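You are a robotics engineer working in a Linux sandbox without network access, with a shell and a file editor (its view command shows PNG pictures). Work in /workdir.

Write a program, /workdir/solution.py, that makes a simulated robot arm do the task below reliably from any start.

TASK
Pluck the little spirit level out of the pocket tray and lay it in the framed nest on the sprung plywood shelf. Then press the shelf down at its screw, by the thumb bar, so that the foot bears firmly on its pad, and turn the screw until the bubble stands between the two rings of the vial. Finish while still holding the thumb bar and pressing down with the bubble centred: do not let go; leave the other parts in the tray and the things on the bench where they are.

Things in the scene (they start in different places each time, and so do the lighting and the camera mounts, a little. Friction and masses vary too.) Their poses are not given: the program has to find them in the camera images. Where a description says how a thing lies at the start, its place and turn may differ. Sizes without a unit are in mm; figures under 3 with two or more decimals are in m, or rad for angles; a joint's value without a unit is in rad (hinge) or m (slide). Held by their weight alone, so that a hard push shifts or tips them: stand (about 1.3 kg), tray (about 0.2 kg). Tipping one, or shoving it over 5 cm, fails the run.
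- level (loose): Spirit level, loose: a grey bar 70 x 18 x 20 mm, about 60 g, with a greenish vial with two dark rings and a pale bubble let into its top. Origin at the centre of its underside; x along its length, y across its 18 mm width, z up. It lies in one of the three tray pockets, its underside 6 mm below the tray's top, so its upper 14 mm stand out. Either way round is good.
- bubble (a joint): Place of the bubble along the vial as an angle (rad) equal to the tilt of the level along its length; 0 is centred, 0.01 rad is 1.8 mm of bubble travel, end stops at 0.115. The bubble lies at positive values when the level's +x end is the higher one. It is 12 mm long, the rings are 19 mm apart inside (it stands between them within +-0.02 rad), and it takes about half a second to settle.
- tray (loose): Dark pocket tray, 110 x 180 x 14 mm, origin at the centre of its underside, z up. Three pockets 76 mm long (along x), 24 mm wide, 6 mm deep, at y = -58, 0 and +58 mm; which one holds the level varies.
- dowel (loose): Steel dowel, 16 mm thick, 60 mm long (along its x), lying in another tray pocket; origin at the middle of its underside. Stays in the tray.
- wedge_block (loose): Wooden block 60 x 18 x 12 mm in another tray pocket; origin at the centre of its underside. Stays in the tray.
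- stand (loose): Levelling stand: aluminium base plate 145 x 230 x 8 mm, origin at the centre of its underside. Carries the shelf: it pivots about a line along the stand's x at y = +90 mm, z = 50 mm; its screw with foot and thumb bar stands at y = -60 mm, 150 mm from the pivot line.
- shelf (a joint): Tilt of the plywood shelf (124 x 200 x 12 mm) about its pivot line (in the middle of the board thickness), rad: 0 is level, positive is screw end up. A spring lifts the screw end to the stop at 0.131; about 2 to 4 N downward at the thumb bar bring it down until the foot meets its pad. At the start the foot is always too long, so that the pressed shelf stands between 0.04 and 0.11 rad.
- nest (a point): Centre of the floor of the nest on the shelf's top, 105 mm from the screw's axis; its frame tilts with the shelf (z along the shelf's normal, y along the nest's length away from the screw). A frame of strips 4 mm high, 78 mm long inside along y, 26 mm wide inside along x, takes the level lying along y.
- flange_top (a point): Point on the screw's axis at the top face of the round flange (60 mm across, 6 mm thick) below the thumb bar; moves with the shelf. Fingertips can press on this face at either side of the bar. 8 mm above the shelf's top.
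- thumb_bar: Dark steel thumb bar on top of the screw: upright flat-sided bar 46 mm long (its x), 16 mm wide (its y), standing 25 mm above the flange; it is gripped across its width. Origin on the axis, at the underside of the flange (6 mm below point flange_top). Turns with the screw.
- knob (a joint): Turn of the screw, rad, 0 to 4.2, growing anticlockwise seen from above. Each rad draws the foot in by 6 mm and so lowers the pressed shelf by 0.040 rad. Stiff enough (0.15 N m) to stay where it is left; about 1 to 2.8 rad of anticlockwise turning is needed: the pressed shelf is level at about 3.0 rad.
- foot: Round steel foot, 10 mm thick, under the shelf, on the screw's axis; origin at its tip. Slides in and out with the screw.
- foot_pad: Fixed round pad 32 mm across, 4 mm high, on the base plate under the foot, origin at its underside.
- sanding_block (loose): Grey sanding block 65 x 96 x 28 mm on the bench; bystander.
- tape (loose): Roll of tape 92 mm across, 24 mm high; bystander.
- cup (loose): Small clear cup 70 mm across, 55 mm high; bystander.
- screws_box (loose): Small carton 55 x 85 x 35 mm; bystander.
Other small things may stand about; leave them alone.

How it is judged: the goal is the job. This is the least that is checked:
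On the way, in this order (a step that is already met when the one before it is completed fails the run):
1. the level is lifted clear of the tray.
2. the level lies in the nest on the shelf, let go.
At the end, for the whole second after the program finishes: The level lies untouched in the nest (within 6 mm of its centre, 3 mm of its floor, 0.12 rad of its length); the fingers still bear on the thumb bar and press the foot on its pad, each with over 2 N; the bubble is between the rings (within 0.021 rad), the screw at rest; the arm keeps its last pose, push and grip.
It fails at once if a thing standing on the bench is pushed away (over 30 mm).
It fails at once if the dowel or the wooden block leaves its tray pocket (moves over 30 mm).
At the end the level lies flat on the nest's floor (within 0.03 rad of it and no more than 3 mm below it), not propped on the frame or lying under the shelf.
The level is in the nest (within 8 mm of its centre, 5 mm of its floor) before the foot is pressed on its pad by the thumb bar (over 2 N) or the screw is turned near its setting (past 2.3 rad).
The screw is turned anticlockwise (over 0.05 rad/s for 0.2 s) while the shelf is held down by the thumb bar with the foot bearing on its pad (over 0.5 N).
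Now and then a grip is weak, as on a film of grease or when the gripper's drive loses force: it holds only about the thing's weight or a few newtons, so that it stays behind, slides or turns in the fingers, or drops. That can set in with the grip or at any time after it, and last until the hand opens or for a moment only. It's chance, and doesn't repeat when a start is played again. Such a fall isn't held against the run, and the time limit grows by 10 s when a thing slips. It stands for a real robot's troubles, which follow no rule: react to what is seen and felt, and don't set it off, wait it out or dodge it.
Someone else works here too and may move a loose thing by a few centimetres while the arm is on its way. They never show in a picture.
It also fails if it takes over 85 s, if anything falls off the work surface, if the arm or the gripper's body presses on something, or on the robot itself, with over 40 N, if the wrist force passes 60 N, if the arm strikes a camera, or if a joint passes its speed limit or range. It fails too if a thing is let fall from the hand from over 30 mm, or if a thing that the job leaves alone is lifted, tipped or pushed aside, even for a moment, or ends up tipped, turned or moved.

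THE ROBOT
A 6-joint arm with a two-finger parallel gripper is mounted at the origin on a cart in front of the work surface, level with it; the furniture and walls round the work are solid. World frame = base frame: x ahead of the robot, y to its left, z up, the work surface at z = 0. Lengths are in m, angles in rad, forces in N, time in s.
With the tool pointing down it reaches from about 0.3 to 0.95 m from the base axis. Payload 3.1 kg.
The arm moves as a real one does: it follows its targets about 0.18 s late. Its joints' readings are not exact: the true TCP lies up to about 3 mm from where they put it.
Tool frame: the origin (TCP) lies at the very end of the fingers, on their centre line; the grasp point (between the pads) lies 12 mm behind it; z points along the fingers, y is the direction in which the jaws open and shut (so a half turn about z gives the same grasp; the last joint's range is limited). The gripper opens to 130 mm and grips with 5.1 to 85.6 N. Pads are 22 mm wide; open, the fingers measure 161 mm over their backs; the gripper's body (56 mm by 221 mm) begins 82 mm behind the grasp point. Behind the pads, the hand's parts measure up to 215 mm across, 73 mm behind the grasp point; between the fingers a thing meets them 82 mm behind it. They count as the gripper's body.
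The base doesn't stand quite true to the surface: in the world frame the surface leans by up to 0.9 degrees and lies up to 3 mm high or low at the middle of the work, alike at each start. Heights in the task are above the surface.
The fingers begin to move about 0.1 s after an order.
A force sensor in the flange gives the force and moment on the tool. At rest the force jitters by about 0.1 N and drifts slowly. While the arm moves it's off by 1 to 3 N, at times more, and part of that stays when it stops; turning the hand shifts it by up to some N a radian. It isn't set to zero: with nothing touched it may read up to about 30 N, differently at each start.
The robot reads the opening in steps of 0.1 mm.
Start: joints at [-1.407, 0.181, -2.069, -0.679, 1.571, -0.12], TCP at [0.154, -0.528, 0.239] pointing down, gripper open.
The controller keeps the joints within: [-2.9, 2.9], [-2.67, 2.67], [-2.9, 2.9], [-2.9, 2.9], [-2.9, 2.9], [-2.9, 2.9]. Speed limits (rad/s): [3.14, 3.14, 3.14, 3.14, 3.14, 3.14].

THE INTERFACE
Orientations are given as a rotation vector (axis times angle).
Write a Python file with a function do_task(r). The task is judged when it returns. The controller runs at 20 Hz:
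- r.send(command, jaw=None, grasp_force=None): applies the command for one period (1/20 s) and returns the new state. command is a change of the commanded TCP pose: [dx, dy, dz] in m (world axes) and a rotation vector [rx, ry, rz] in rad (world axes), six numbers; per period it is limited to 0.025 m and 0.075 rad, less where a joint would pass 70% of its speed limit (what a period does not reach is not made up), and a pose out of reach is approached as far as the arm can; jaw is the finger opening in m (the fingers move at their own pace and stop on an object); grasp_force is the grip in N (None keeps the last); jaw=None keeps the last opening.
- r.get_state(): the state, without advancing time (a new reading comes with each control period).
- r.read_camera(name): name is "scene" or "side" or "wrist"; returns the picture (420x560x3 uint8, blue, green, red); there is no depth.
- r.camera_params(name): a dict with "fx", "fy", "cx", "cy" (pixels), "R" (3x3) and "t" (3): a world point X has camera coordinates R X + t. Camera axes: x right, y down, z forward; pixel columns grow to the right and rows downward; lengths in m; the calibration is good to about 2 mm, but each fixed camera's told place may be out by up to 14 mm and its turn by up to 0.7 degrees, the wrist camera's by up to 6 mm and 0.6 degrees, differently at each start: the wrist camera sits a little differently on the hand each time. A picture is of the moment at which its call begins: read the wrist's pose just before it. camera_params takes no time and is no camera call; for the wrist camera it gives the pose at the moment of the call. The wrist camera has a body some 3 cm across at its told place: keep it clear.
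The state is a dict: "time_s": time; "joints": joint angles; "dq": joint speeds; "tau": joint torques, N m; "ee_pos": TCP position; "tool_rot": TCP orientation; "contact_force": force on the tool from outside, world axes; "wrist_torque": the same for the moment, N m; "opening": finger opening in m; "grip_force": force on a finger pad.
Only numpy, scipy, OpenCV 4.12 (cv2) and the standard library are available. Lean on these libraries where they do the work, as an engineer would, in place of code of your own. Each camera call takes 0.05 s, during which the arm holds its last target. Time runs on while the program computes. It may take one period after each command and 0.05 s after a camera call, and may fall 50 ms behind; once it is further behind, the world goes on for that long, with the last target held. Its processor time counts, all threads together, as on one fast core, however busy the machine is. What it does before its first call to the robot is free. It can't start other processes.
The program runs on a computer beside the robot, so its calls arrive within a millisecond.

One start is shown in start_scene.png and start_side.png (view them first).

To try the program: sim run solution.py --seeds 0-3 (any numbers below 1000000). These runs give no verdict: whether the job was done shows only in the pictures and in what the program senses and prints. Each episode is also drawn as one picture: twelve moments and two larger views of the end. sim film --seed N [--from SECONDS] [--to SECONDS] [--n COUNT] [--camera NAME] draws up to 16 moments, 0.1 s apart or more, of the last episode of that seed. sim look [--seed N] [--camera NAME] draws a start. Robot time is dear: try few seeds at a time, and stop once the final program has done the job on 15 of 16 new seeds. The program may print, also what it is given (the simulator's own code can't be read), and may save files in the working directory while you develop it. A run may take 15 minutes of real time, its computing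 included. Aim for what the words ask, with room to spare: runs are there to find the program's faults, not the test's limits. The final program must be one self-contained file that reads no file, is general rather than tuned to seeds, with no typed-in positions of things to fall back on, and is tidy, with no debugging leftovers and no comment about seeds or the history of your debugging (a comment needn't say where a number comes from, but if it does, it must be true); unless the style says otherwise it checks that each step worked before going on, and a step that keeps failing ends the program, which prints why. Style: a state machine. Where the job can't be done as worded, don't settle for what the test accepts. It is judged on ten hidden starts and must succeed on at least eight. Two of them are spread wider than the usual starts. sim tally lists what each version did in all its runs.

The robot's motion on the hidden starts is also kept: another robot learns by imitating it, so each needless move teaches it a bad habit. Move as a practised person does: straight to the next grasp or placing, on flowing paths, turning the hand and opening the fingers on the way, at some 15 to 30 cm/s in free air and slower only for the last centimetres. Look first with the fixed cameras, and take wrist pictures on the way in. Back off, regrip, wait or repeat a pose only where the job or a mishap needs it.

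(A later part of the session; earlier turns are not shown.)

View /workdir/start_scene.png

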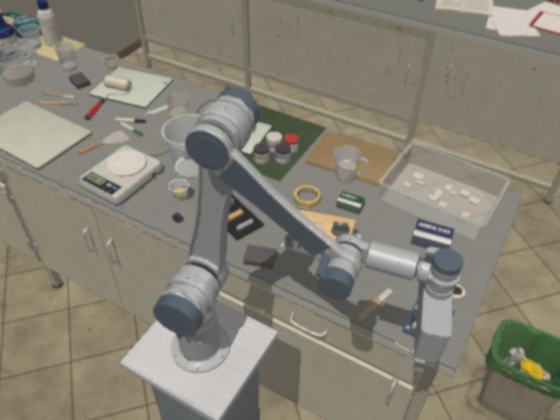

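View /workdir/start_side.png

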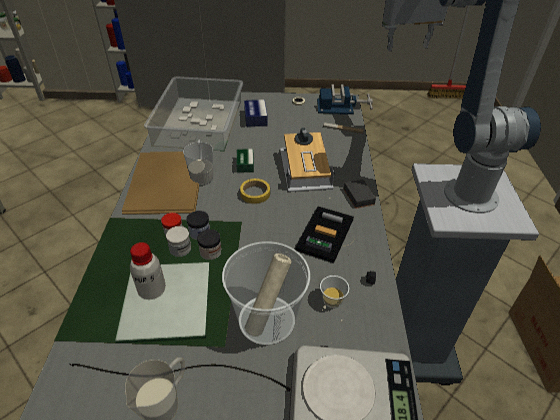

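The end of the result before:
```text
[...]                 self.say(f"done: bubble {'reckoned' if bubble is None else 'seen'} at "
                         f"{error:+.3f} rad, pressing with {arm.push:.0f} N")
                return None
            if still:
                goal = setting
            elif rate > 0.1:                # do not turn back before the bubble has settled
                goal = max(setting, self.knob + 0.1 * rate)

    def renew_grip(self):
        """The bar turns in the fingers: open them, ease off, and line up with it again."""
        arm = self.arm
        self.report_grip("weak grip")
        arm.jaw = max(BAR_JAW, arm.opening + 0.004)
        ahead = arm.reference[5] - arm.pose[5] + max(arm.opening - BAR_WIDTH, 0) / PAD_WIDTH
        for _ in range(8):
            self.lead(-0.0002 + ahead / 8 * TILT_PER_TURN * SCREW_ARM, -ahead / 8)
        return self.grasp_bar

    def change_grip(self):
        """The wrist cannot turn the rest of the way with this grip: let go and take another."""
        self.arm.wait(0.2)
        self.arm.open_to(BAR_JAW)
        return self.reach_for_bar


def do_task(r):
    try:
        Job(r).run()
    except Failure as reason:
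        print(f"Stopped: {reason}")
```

```bash
cd /workdir && sim run solution.py --seeds 2000-2005
```

View /workdir/pics/film_30_1004.png

```text
seed 2000: ran (16.27 s, 0.07 s of it while the program computed)
  peaks (forces smoothed over 0.04 s; joint_speed as a share of its limit): {'wrist_N': 18.33, 'joint_speed': 0.29}; upsets: ['stand was moved 18 mm at 2.1 s']
  printed:
     0.00 s  survey
     0.00 s  reach_for_level
     4.58 s  grasp_level
     4.83 s  carry_level
     7.47 s  release_level
     7.67 s  reach_for_bar
     7.83 s  the level lies +0.9, +0.5 mm from the nest's centre
     9.72 s  grasp_bar
     9.93 s  press_shelf
    11.18 s  turn_screw
    14.93 s  done: bubble seen at -0.003 rad, pressing with 14 N
seed 2001: ran (16.12 s, 0.07 s of it while the program computed)
  peaks (forces smoothed over 0.04 s; joint_speed as a share of its limit): {'wrist_N': 16.08, 'joint_speed': 0.29}
  printed:
     0.00 s  survey
     0.00 s  reach_for_level
     5.07 s  grasp_level
     5.32 s  carry_level
     8.22 s  release_level
     8.42 s  reach_for_bar
     8.57 s  the level lies -0.3, -0.0 mm from the nest's centre
    10.07 s  grasp_bar
    10.27 s  press_shelf
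    11.92 s  turn_screw
    14.77 s  done: bubble seen at -0.003 rad, pressing with 14 N
seed 2002: ran (14.88 s, 0.08 s of it while the program computed)
  peaks (forces smoothed over 0.04 s; joint_speed as a share of its limit): {'wrist_N': 17.36, 'joint_speed': 0.32}
  printed:
     0.00 s  survey
     0.00 s  reach_for_level
     4.18 s  grasp_level
     4.43 s  carry_level
     6.88 s  release_level
     7.08 s  reach_for_bar
     7.23 s  the level lies +1.1, +0.2 mm from the nest's centre
     8.78 s  grasp_bar
     8.98 s  press_shelf
    10.68 s  turn_screw
    13.53 s  done: bubble seen at -0.002 rad, pressing with 14 N
seed 2003: ran (15.42 s, 0.07 s of it while the program computed)
  peaks (forces smoothed over 0.04 s; joint_speed as a share of its limit): {'wrist_N': 14.39, 'joint_speed': 0.29}
  printed:
     0.00 s  survey
     0.00 s  reach_for_level
     4.58 s  grasp_level
     4.83 s  carry_level
     7.33 s  release_level
     7.53 s  reach_for_bar
     7.67 s  the level lies +1.1, -0.4 mm from the nest's centre
     9.38 s  grasp_bar
     9.57 s  press_shelf
    11.22 s  turn_screw
    14.07 s  done: bubble seen at -0.003 rad, pressing with 14 N
seed 2004: ran (18.4 s)
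  peaks (forces smoothed over 0.04 s; joint_speed as a share of its limit): {'wrist_N': 17.28, 'joint_speed': 0.44}; upsets: ['stand was moved 35 mm at 2.1 s']
  printed:
     0.00 s  survey
     0.00 s  reach_for_level
     4.90 s  grasp_level
     5.15 s  carry_level
     8.00 s  release_level
     8.20 s  reach_for_bar
     8.35 s  the level lies +0.4, +1.1 mm from the nest's centre
    11.55 s  grasp_bar
    11.75 s  press_shelf
    13.15 s  turn_screw
    17.05 s  done: bubble seen at -0.004 rad, pressing with 13 N
seed 2005: ran (15.66 s, 0.06 s of it while the program computed)
  peaks (forces smoothed over 0.04 s; joint_speed as a share of its limit): {'wrist_N': 15.24, 'joint_speed': 0.31}; upsets: ['stand was moved 27 mm at 6.0 s']
  printed:
     0.00 s  survey
     0.00 s  reach_for_level
     4.56 s  grasp_level
     4.81 s  carry_level
     7.46 s  release_level
     7.66 s  reach_for_bar
     7.81 s  the level lies +1.0, -0.5 mm from the nest's centre
     9.51 s  grasp_bar
     9.71 s  press_shelf
    11.01 s  turn_screw
    14.31 s  done: bubble seen at -0.003 rad, pressing with 14 N
seed 2000 drawn, picture: /workdir/pics/film_36_2000.png
seed 2001 drawn, picture: /workdir/pics/film_36_2001.png
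seed 2002 drawn, picture: /workdir/pics/film_36_2002.png
seed 2003 drawn, picture: /workdir/pics/film_36_2003.png
seed 2004 drawn, picture: /workdir/pics/film_36_2004.png
seed 2005 drawn, picture: /workdir/pics/film_36_2005.png
6 run
```

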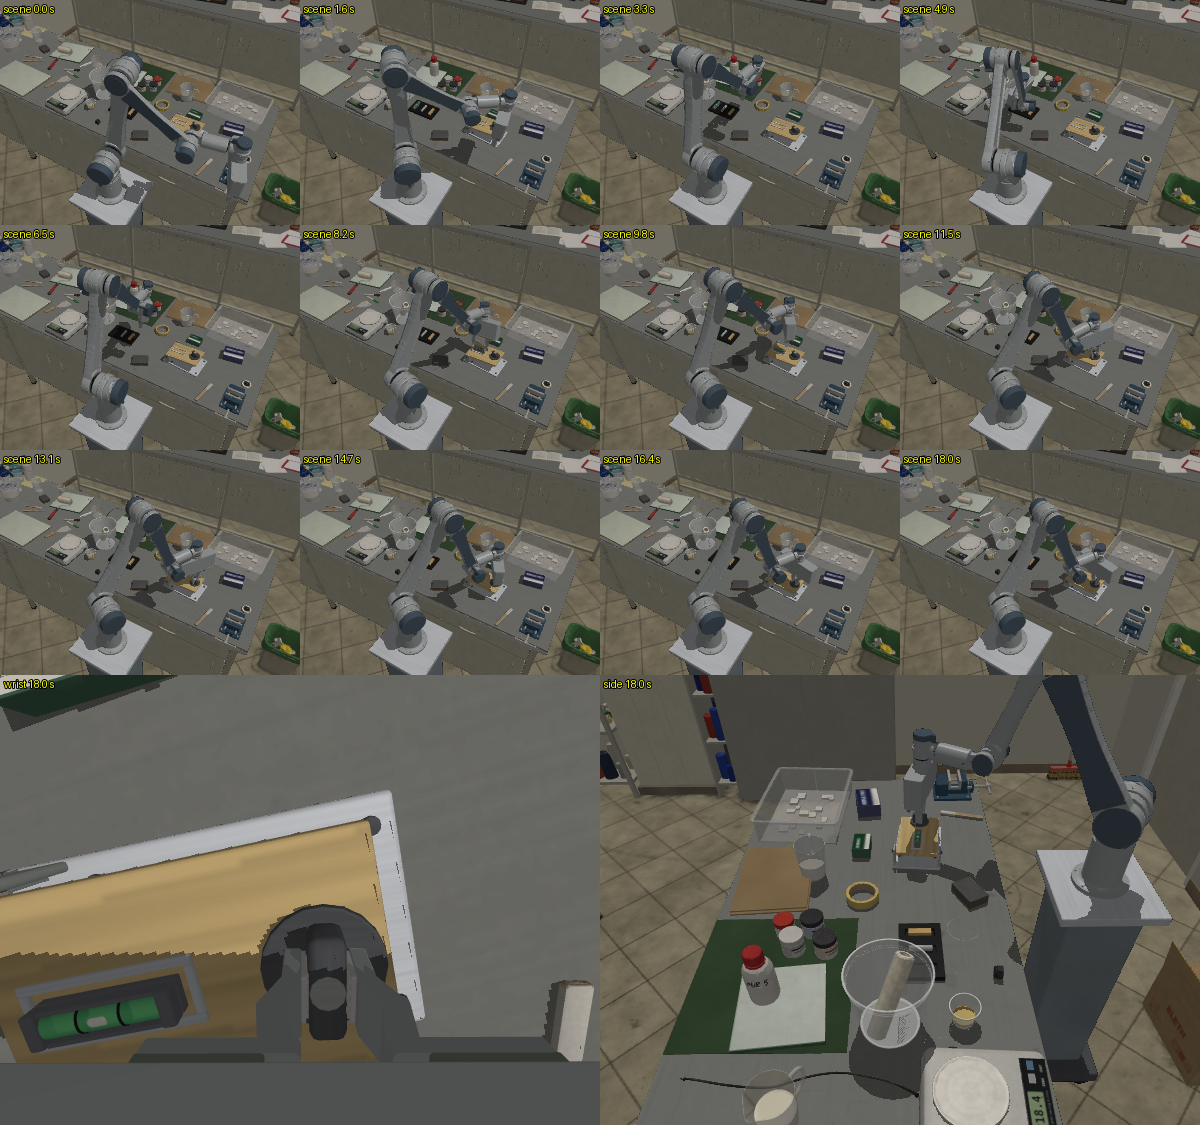

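View /workdir/pics/film_36_2004.png

View /workdir/pics/film_36_2005.png

```bash
cd /workdir && sim run solution.py --seeds 2006-2010
```

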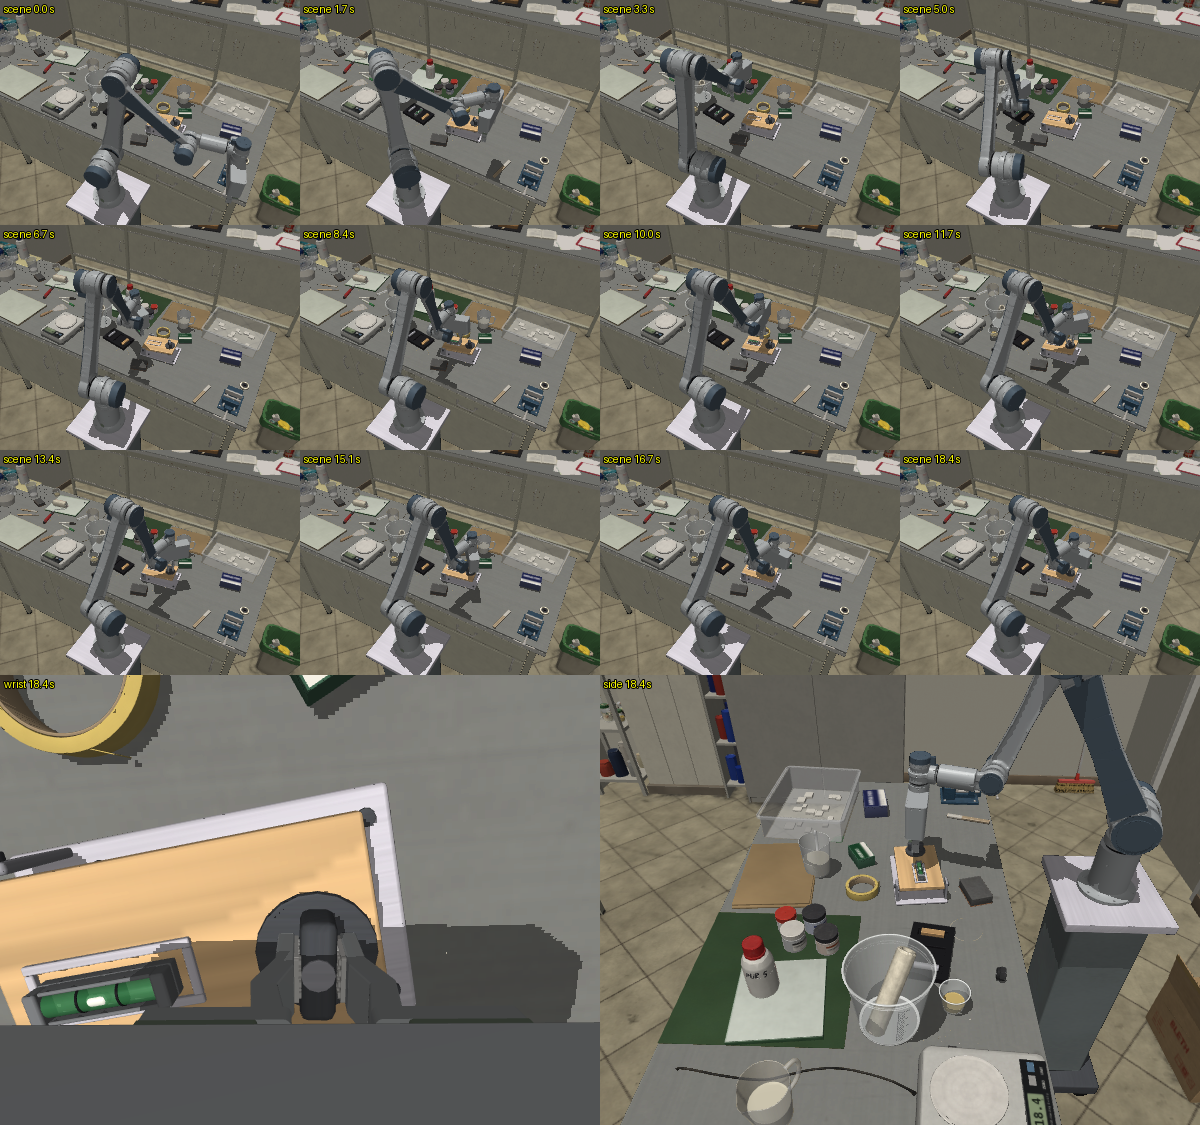

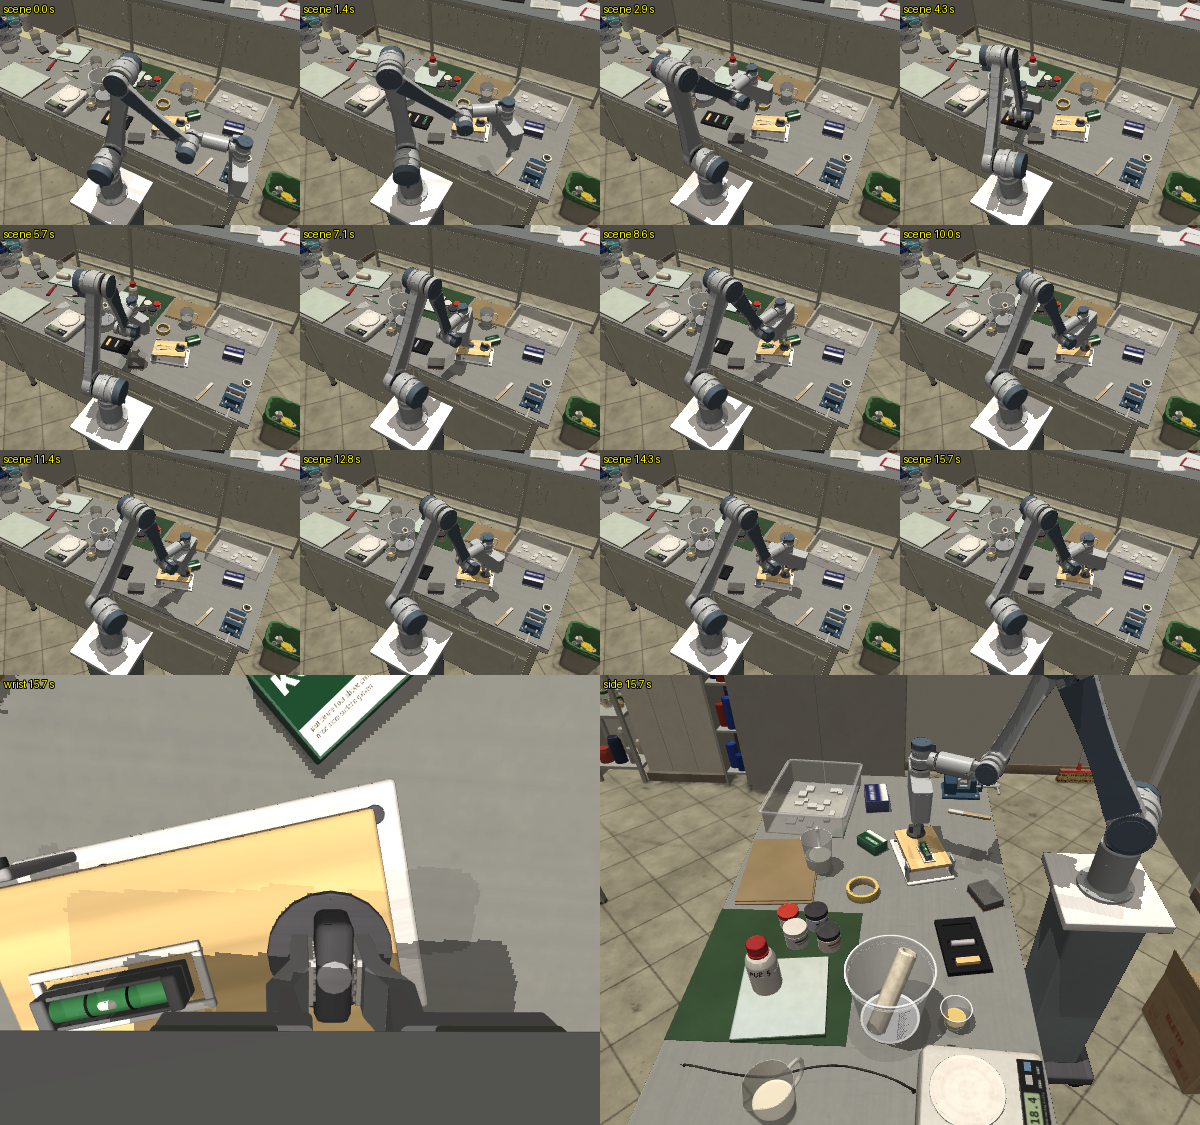

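```text
seed 2006: ran (15.76 s, 0.06 s of it while the program computed)
  peaks (forces smoothed over 0.04 s; joint_speed as a share of its limit): {'wrist_N': 14.84, 'joint_speed': 0.38}; upsets: ['stand was moved 24 mm at 5.8 s']
  printed:
     0.00 s  survey
     0.00 s  reach_for_level
     4.36 s  grasp_level
     4.61 s  carry_level
     7.76 s  release_level
     7.96 s  reach_for_bar
     8.11 s  the level lies +1.6, -0.5 mm from the nest's centre
     9.81 s  grasp_bar
    10.01 s  press_shelf
    11.26 s  turn_screw
    14.41 s  done: bubble seen at -0.001 rad, pressing with 14 N
seed 2007: ran (15.47 s, 0.07 s of it while the program computed)
  peaks (forces smoothed over 0.04 s; joint_speed as a share of its limit): {'wrist_N': 15.42, 'joint_speed': 0.38}; upsets: ['stand was moved 34 mm at 5.9 s']
  printed:
     0.00 s  survey
     0.00 s  reach_for_level
     4.37 s  grasp_level
     4.62 s  carry_level
     7.72 s  release_level
     7.92 s  reach_for_bar
     8.07 s  the level lies +2.2, -1.2 mm from the nest's centre
     9.62 s  grasp_bar
     9.82 s  press_shelf
    11.42 s  turn_screw
    14.12 s  done: bubble seen at -0.003 rad, pressing with 14 N
seed 2008: ran (17.37 s, 0.07 s of it while the program computed)
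  peaks (forces smoothed over 0.04 s; joint_speed as a share of its limit): {'wrist_N': 16.88, 'joint_speed': 0.34}
  printed:
     0.00 s  survey
     0.00 s  reach_for_level
     4.42 s  grasp_level
     4.67 s  carry_level
     8.17 s  release_level
     8.37 s  reach_for_bar
     8.52 s  the level lies +1.2, -0.1 mm from the nest's centre
    10.62 s  grasp_bar
    10.82 s  press_shelf
    11.97 s  turn_screw
    16.02 s  done: bubble seen at -0.003 rad, pressing with 14 N
seed 2009: ran (16.12 s, 0.07 s of it while the program computed)
  peaks (forces smoothed over 0.04 s; joint_speed as a share of its limit): {'wrist_N': 17.2, 'joint_speed': 0.29}; upsets: ['stand was moved 31 mm at 2.3 s']
  printed:
     0.00 s  survey
     0.00 s  reach_for_level
     4.77 s  grasp_level
     5.02 s  carry_level
     7.97 s  release_level
     8.17 s  reach_for_bar
     8.32 s  the level lies +0.7, +1.0 mm from the nest's centre
     9.87 s  grasp_bar
    10.07 s  press_shelf
    11.47 s  turn_screw
    14.77 s  done: bubble seen at -0.002 rad, pressing with 13 N
seed 2010: ran (15.12 s, 0.07 s of it while the program computed)
  peaks (forces smoothed over 0.04 s; joint_speed as a share of its limit): {'wrist_N': 16.73, 'joint_speed': 0.31}
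  printed:
     0.00 s  survey
     0.00 s  reach_for_level
     4.37 s  grasp_level
     4.62 s  carry_level
     7.52 s  release_level
     7.72 s  reach_for_bar
     7.87 s  the level lies +0.7, -0.1 mm from the nest's centre
     9.37 s  grasp_bar
     9.57 s  press_shelf
    10.77 s  turn_screw
    13.77 s  done: bubble seen at -0.002 rad, pressing with 13 N
seed 2006 drawn, picture: /workdir/pics/film_41_2006.png
seed 2007 drawn, picture: /workdir/pics/film_41_2007.png
seed 2008 drawn, picture: /workdir/pics/film_41_2008.png
seed 2009 drawn, picture: /workdir/pics/film_41_2009.png
seed 2010 drawn, picture: /workdir/pics/film_41_2010.png
5 run
```

```bash
cd /workdir && sim run solution.py --seeds 2011-2015; sim tally
```

```text
seed 2011: ran (16.95 s, 0.05 s of it while the program computed)
  peaks (forces smoothed over 0.04 s; joint_speed as a share of its limit): {'wrist_N': 16.55, 'joint_speed': 0.31}; upsets: ['stand was moved 30 mm at 6.4 s']
  printed:
     0.00 s  survey
     0.00 s  reach_for_level
     4.60 s  grasp_level
     4.85 s  carry_level
     7.90 s  release_level
     8.10 s  reach_for_bar
     8.25 s  the level lies +1.1, -0.9 mm from the nest's centre
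    10.25 s  grasp_bar
    10.45 s  press_shelf
    11.55 s  turn_screw
    15.60 s  done: bubble seen at -0.003 rad, pressing with 14 N
seed 2012: ran (15.55 s, 0.05 s of it while the program computed)
  peaks (forces smoothed over 0.04 s; joint_speed as a share of its limit): {'wrist_N': 16.29, 'joint_speed': 0.38}
  printed:
     0.00 s  survey
     0.00 s  reach_for_level
     4.40 s  grasp_level
     4.65 s  carry_level
     7.35 s  release_level
     7.55 s  reach_for_bar
     7.70 s  the level lies +1.1, -0.1 mm from the nest's centre
     9.30 s  grasp_bar
     9.50 s  press_shelf
    10.90 s  turn_screw
    14.20 s  done: bubble seen at -0.002 rad, pressing with 14 N
seed 2013: ran (15.25 s, 0.05 s of it while the program computed)
  peaks (forces smoothed over 0.04 s; joint_speed as a share of its limit): {'wrist_N': 16.14, 'joint_speed': 0.29}; upsets: ['stand was moved 24 mm at 1.9 s']
  printed:
     0.00 s  survey
     0.00 s  reach_for_level
     4.15 s  grasp_level
     4.40 s  carry_level
     6.55 s  release_level
     6.75 s  reach_for_bar
     6.90 s  the level lies +0.4, +0.1 mm from the nest's centre
     8.65 s  grasp_bar
     8.85 s  press_shelf
    10.30 s  turn_screw
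    13.90 s  done: bubble seen at -0.003 rad, pressing with 14 N
seed 2014: ran (16.15 s, 0.05 s of it while the program computed)
  peaks (forces smoothed over 0.04 s; joint_speed as a share of its limit): {'wrist_N': 15.48, 'joint_speed': 0.29}; upsets: ['stand was moved 28 mm at 2.6 s']
  printed:
     0.00 s  survey
     0.00 s  reach_for_level
     4.80 s  grasp_level
     5.05 s  carry_level
     8.00 s  release_level
     8.20 s  reach_for_bar
     8.35 s  the level lies +0.7, +0.6 mm from the nest's centre
     9.95 s  grasp_bar
    10.15 s  press_shelf
    11.50 s  turn_screw
    14.80 s  done: bubble seen at -0.004 rad, pressing with 14 N
seed 2015: ran (16.2 s, 0.05 s of it while the program computed)
  peaks (forces smoothed over 0.04 s; joint_speed as a share of its limit): {'wrist_N': 15.91, 'joint_speed': 0.34}; upsets: ['stand was moved 31 mm at 2.4 s']
  printed:
     0.00 s  survey
     0.00 s  reach_for_level
     4.75 s  grasp_level
     5.00 s  carry_level
     7.85 s  release_level
     8.05 s  reach_for_bar
     8.20 s  the level lies +1.6, -1.4 mm from the nest's centre
     9.80 s  grasp_bar
    10.00 s  press_shelf
    11.55 s  turn_screw
    14.85 s  done: bubble seen at -0.003 rad, pressing with 14 N
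seed 2011 drawn, picture: /workdir/pics/film_46_2011.png
seed 2012 drawn, picture: /workdir/pics/film_46_2012.png
seed 2013 drawn, picture: /workdir/pics/film_46_2013.png
seed 2014 drawn, picture: /workdir/pics/film_46_2014.png
seed 2015 drawn, picture: /workdir/pics/film_46_2015.png
5 run
versions 1-3: 4 runs
version 4, dev.py: 2 runs, on seeds 16,27; peak wrist force 70 N, highest fall 0 mm, largest shift of a thing to be left alone 0 mm
version 5, dev.py: 2 runs, on seeds 27,110; peak wrist force 17 N, highest fall 0 mm, largest shift of a thing to be left alone 0 mm
version 6, dev.py: 2 runs, on seeds 2-3; peak wrist force 28 N, highest fall 74 mm, largest shift of a thing to be left alone 10 mm
version 7, dev.py: 6 runs, on seeds 5-10; peak wrist force 20 N, highest fall 0 mm, largest shift of a thing to be left alone 0 mm
version 8, dev.py: 1 runs, on seeds 94; peak wrist force 0 N, highest fall 0 mm, largest shift of a thing to be left alone 0 mm
version 9, dev.py: 1 runs, on seeds 90; peak wrist force 16 N, highest fall 0 mm, largest shift of a thing to be left alone 0 mm
version 10, dev.py: 2 runs, on seeds 92,106; peak wrist force 18 N, highest fall 83 mm, largest shift of a thing to be left alone 0 mm
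version 11, dev.py: 1 runs, on seeds 94; peak wrist force 20 N, highest fall 0 mm, largest shift of a thing to be left alone 0 mm
version 12, dev.py: 1 runs, on seeds 12; peak wrist force 16 N, highest fall 0 mm, largest shift of a thing to be left alone 0 mm
version 13, solution.py: 6 runs, on seeds 1000-1005; peak wrist force 17 N, highest fall 0 mm, largest shift of a thing to be left alone 16 mm
version 14, dev.py: 1 runs, on seeds 1004; peak wrist force 8 N, highest fall 0 mm, largest shift of a thing to be left alone 16 mm
version 15, solution.py as it stands: 17 runs, on seeds 1004,2000-2015; peak wrist force 18 N, highest fall 0 mm, largest shift of a thing to be left alone 0 mm
```

```bash
cd /workdir && python3 -c "
import cv2,glob,numpy as np
t=[]
for s in range(2000,2016):
    im=cv2.imread(glob.glob(f'pics/film_*_{s}.png')[0])[675+190:675+400,0:420].copy()
    cv2.putText(im,str(s),(4,20),0,0.7,(0,0,255),2); t.append(im)
cv2.imwrite('d/ends.png',np.vstack([np.hstack(t[i:i+4]) for i in range(0,16,4)]))
"; python3 -m pyflakes solution.py 2>&1 | head; grep -n -i "seed\|debug\|open(" solution.py
```

View /workdir/d/ends.png

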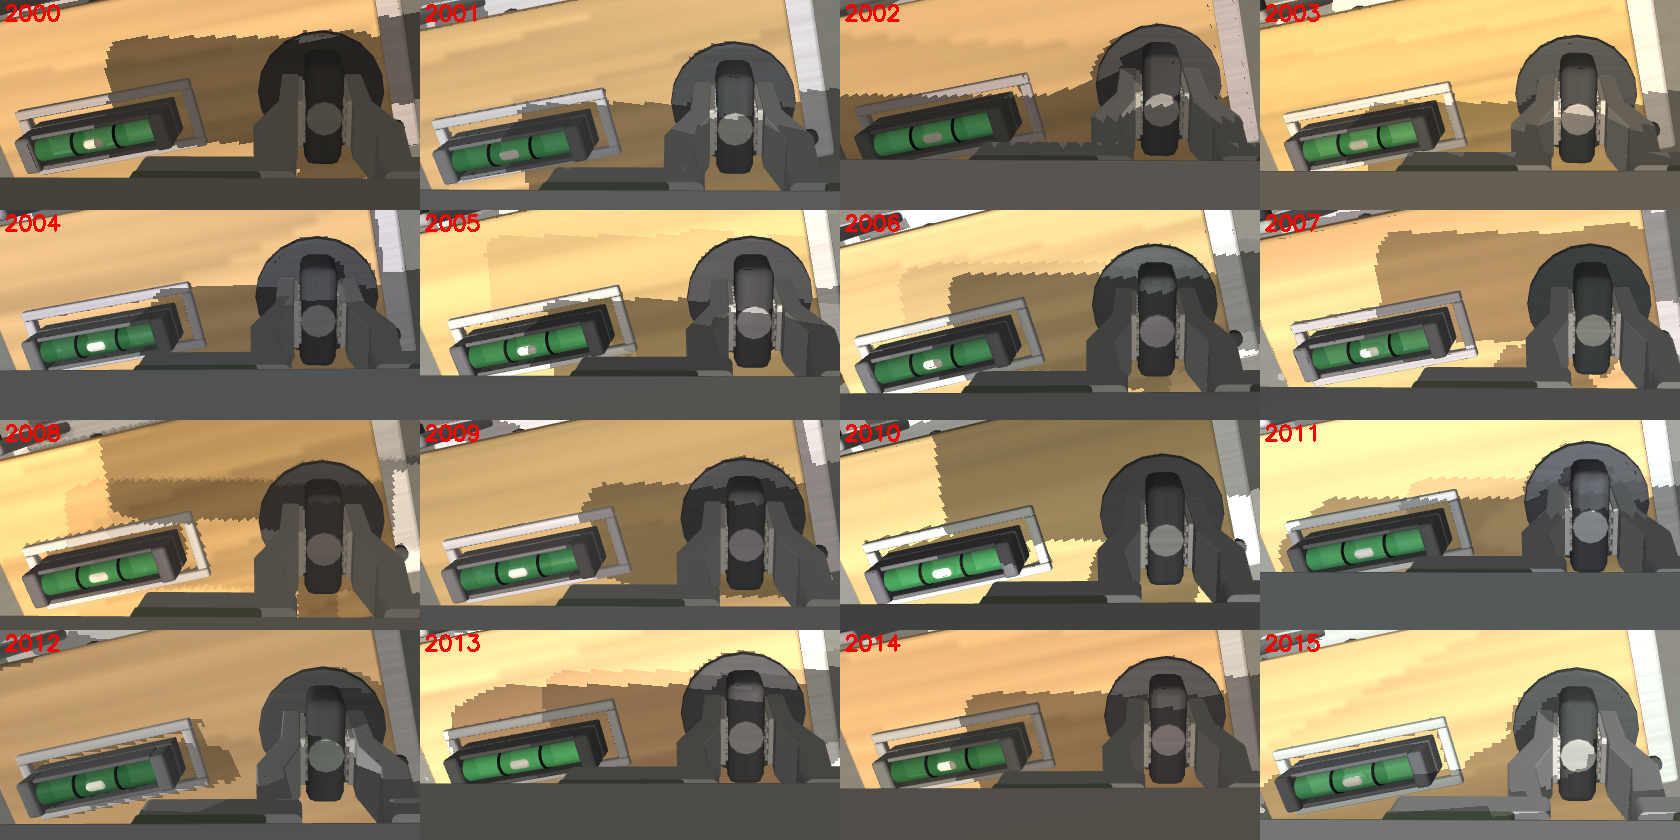

